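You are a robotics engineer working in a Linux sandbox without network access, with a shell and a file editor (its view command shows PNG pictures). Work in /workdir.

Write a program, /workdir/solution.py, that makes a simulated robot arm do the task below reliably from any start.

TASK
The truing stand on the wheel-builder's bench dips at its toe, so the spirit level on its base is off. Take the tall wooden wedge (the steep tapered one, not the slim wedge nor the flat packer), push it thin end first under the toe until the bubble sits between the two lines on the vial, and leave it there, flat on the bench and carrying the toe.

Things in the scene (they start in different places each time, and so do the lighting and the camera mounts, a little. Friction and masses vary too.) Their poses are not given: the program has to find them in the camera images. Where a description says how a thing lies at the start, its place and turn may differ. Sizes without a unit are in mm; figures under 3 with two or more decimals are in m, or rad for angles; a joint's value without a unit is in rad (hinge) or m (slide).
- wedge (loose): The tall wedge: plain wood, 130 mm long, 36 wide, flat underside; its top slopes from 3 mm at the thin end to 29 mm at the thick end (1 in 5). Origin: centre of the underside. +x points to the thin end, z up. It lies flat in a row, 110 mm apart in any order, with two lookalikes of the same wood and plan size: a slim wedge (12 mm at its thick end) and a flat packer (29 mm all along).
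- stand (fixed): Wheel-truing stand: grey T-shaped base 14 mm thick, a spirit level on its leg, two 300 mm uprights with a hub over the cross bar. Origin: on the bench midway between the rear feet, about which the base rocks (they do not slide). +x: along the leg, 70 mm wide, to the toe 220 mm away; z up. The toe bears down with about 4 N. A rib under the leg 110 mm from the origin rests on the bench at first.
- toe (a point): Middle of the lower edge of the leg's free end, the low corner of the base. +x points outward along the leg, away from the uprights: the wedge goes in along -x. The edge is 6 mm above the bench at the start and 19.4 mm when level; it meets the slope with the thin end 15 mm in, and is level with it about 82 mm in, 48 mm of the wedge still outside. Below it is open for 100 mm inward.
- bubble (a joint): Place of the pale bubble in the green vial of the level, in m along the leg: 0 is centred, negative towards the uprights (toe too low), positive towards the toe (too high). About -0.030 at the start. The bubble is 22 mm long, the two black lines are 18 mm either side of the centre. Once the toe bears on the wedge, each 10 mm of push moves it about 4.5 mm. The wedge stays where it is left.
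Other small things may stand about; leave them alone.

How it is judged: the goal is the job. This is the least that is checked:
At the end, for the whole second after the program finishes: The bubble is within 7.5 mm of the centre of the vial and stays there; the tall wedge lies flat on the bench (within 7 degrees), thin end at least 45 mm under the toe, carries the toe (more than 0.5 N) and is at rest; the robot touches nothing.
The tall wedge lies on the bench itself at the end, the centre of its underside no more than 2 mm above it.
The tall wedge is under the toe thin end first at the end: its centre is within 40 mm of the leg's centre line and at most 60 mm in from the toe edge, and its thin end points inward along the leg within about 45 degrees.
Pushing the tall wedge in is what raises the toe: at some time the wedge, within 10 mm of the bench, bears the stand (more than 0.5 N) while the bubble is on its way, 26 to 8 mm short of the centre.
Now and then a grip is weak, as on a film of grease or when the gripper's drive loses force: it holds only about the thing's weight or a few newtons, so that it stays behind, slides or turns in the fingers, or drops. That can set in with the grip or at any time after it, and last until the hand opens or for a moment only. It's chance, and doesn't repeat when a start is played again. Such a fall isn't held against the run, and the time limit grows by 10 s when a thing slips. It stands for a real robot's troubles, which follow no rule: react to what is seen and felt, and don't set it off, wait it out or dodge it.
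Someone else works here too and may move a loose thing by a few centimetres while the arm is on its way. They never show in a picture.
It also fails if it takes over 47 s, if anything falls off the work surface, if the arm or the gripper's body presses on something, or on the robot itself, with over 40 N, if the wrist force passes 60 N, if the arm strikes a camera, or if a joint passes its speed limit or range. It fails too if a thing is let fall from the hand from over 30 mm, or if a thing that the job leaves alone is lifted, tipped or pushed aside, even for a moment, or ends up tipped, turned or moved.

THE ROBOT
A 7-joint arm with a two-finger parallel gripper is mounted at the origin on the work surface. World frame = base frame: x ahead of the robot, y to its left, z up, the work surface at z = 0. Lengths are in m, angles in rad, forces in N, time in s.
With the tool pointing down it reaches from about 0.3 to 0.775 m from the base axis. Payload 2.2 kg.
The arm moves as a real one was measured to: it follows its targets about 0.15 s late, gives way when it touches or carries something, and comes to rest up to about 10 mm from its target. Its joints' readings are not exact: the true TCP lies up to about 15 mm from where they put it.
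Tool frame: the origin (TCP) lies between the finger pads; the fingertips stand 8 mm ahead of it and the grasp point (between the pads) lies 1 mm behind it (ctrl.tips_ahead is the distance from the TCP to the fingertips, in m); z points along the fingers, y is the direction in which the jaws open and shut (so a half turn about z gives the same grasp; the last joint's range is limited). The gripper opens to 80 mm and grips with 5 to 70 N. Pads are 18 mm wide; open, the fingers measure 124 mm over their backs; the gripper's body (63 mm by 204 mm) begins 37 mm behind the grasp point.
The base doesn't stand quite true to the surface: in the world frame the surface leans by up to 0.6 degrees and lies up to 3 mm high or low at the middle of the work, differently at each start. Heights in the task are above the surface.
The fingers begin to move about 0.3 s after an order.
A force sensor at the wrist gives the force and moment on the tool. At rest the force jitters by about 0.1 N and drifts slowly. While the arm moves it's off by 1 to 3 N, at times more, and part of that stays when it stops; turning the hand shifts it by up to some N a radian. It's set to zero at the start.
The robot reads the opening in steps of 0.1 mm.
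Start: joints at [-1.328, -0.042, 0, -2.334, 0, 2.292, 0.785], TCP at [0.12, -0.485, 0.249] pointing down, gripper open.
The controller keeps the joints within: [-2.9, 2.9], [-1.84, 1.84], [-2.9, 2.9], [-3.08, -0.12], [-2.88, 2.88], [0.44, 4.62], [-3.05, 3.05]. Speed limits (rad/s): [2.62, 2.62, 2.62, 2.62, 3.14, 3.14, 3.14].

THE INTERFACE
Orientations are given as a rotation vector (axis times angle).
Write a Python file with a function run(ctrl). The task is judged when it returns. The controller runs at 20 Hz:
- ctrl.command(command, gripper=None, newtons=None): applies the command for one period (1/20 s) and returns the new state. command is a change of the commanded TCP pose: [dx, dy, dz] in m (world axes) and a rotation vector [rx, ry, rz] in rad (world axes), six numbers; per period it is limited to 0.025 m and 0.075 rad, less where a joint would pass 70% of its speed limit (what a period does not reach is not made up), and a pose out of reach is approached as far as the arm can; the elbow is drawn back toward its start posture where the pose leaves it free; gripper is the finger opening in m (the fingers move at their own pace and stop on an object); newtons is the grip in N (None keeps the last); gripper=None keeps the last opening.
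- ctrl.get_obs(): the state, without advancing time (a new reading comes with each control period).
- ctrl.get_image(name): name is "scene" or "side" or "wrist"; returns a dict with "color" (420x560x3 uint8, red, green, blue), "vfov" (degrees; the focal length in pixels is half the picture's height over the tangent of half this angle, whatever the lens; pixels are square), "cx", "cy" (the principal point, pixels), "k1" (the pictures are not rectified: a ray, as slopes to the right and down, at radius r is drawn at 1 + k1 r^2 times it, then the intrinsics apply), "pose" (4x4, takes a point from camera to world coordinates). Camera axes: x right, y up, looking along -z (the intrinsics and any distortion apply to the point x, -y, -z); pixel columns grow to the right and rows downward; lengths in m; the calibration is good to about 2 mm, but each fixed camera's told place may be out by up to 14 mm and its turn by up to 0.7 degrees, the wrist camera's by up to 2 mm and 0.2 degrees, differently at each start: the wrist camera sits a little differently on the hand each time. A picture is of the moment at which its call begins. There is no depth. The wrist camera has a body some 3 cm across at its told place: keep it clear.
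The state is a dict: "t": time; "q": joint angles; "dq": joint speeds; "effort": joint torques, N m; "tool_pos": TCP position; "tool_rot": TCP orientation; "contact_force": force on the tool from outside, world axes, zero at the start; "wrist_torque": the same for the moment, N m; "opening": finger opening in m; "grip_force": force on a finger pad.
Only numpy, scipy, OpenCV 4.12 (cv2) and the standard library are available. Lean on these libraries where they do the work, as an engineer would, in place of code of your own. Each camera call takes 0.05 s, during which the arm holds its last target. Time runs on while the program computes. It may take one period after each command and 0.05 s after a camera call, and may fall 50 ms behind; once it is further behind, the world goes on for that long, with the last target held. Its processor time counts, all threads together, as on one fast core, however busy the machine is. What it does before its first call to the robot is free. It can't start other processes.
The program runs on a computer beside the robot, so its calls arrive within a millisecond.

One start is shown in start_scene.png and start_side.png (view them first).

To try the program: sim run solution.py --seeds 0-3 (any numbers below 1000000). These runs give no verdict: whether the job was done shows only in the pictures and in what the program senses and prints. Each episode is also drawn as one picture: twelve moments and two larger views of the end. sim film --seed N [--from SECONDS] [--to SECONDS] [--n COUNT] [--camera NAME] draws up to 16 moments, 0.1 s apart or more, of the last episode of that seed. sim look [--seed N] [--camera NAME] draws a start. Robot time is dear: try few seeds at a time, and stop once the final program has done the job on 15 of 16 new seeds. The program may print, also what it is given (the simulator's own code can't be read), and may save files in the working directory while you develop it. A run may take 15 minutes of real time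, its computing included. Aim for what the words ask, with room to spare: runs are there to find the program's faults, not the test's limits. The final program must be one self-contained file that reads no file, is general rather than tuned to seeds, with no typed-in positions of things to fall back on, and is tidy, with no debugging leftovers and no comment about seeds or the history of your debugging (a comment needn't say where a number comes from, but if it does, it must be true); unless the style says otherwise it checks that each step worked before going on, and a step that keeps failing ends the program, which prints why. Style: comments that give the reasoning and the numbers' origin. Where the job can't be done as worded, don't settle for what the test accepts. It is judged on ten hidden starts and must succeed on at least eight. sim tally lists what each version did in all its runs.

View /workdir/start_scene.png

View /workdir/start_side.png

```bash
cd /workdir; ls -la; sim --help; sim run --help; sim look --help; nproc; python3 -V
```

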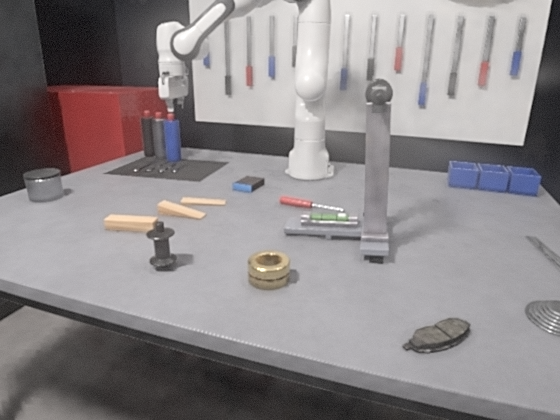

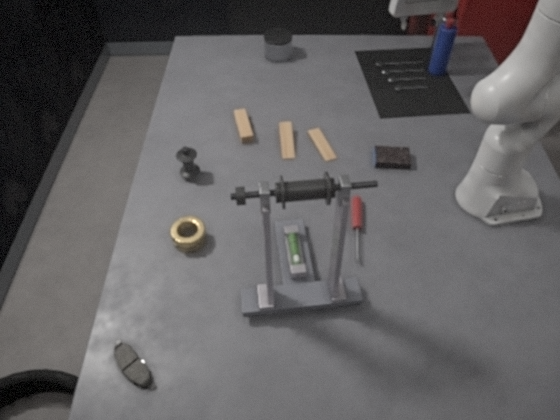

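```text
total 616
drwxr-xr-x  3 agent agent   4096 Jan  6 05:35 .
drwxr-xr-x 23 root  root    4096 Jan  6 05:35 ..
drwxr-xr-x  2 agent agent   4096 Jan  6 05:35 pics
-rw-r--r--  1 agent agent 308333 Jan  1  1970 start_scene.png
-rw-r--r--  1 agent agent 307026 Jan  1  1970 start_side.png
usage: sim [-h] {run,look,film,tally} ...

positional arguments:
  {run,look,film,tally}

options:
  -h, --help            show this help message and exit
usage: sim run [-h] [--seeds SEEDS] [--film] program

positional arguments:
  program

options:
  -h, --help     show this help message and exit
  --seeds SEEDS
  --film
usage: sim look [-h] [--seed SEED] [--camera CAMERA]

options:
  -h, --help       show this help message and exit
  --seed SEED
  --camera CAMERA
4
Python 3.13.15
```

```bash
cd /workdir; for s in 0 1 2 3 4 5 6 7; do sim look --seed $s; done; sim look --seed 0 --camera wrist; ls pics; sim film --help; python3 -c "import matplotlib, PIL; print('ok')"; pip list 2>/dev/null
```

```text
picture: /workdir/pics/look_1.png
picture: /workdir/pics/look_2.png
picture: /workdir/pics/look_3.png
picture: /workdir/pics/look_4.png
picture: /workdir/pics/look_5.png
picture: /workdir/pics/look_6.png
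picture: /workdir/pics/look_7.png
picture: /workdir/pics/look_8.png
picture: /workdir/pics/look_9.png
look_1.png
look_2.png
look_3.png
look_4.png
look_5.png
look_6.png
look_7.png
look_8.png
look_9.png
usage: sim film [-h] [--seed SEED] [--from START] [--to STOP] [--n N]
                [--camera CAMERA]

options:
  -h, --help       show this help message and exit
  --seed SEED
  --from START
  --to STOP
  --n N
  --camera CAMERA
Traceback (most recent call last):
  File "<string>", line 1, in <module>
    import matplotlib, PIL; print('ok')
    ^^^^^^^^^^^^^^^^^^^^^^
ModuleNotFoundError: No module named 'matplotlib'
```

```bash
cd /workdir; python3 -c "
import cv2,numpy as np
im=[cv2.imread(f'pics/look_{i}.png') for i in range(1,10)]
print([i.shape for i in im])
cv2.imwrite('m.png',np.vstack([np.hstack(im[i*3:i*3+3]) for i in range(3)]))
"
```

View /workdir/m.png

```text
[(420, 560, 3), (420, 560, 3), (420, 560, 3), (420, 560, 3), (420, 560, 3), (420, 560, 3), (420, 560, 3), (420, 560, 3), (420, 560, 3)]
```

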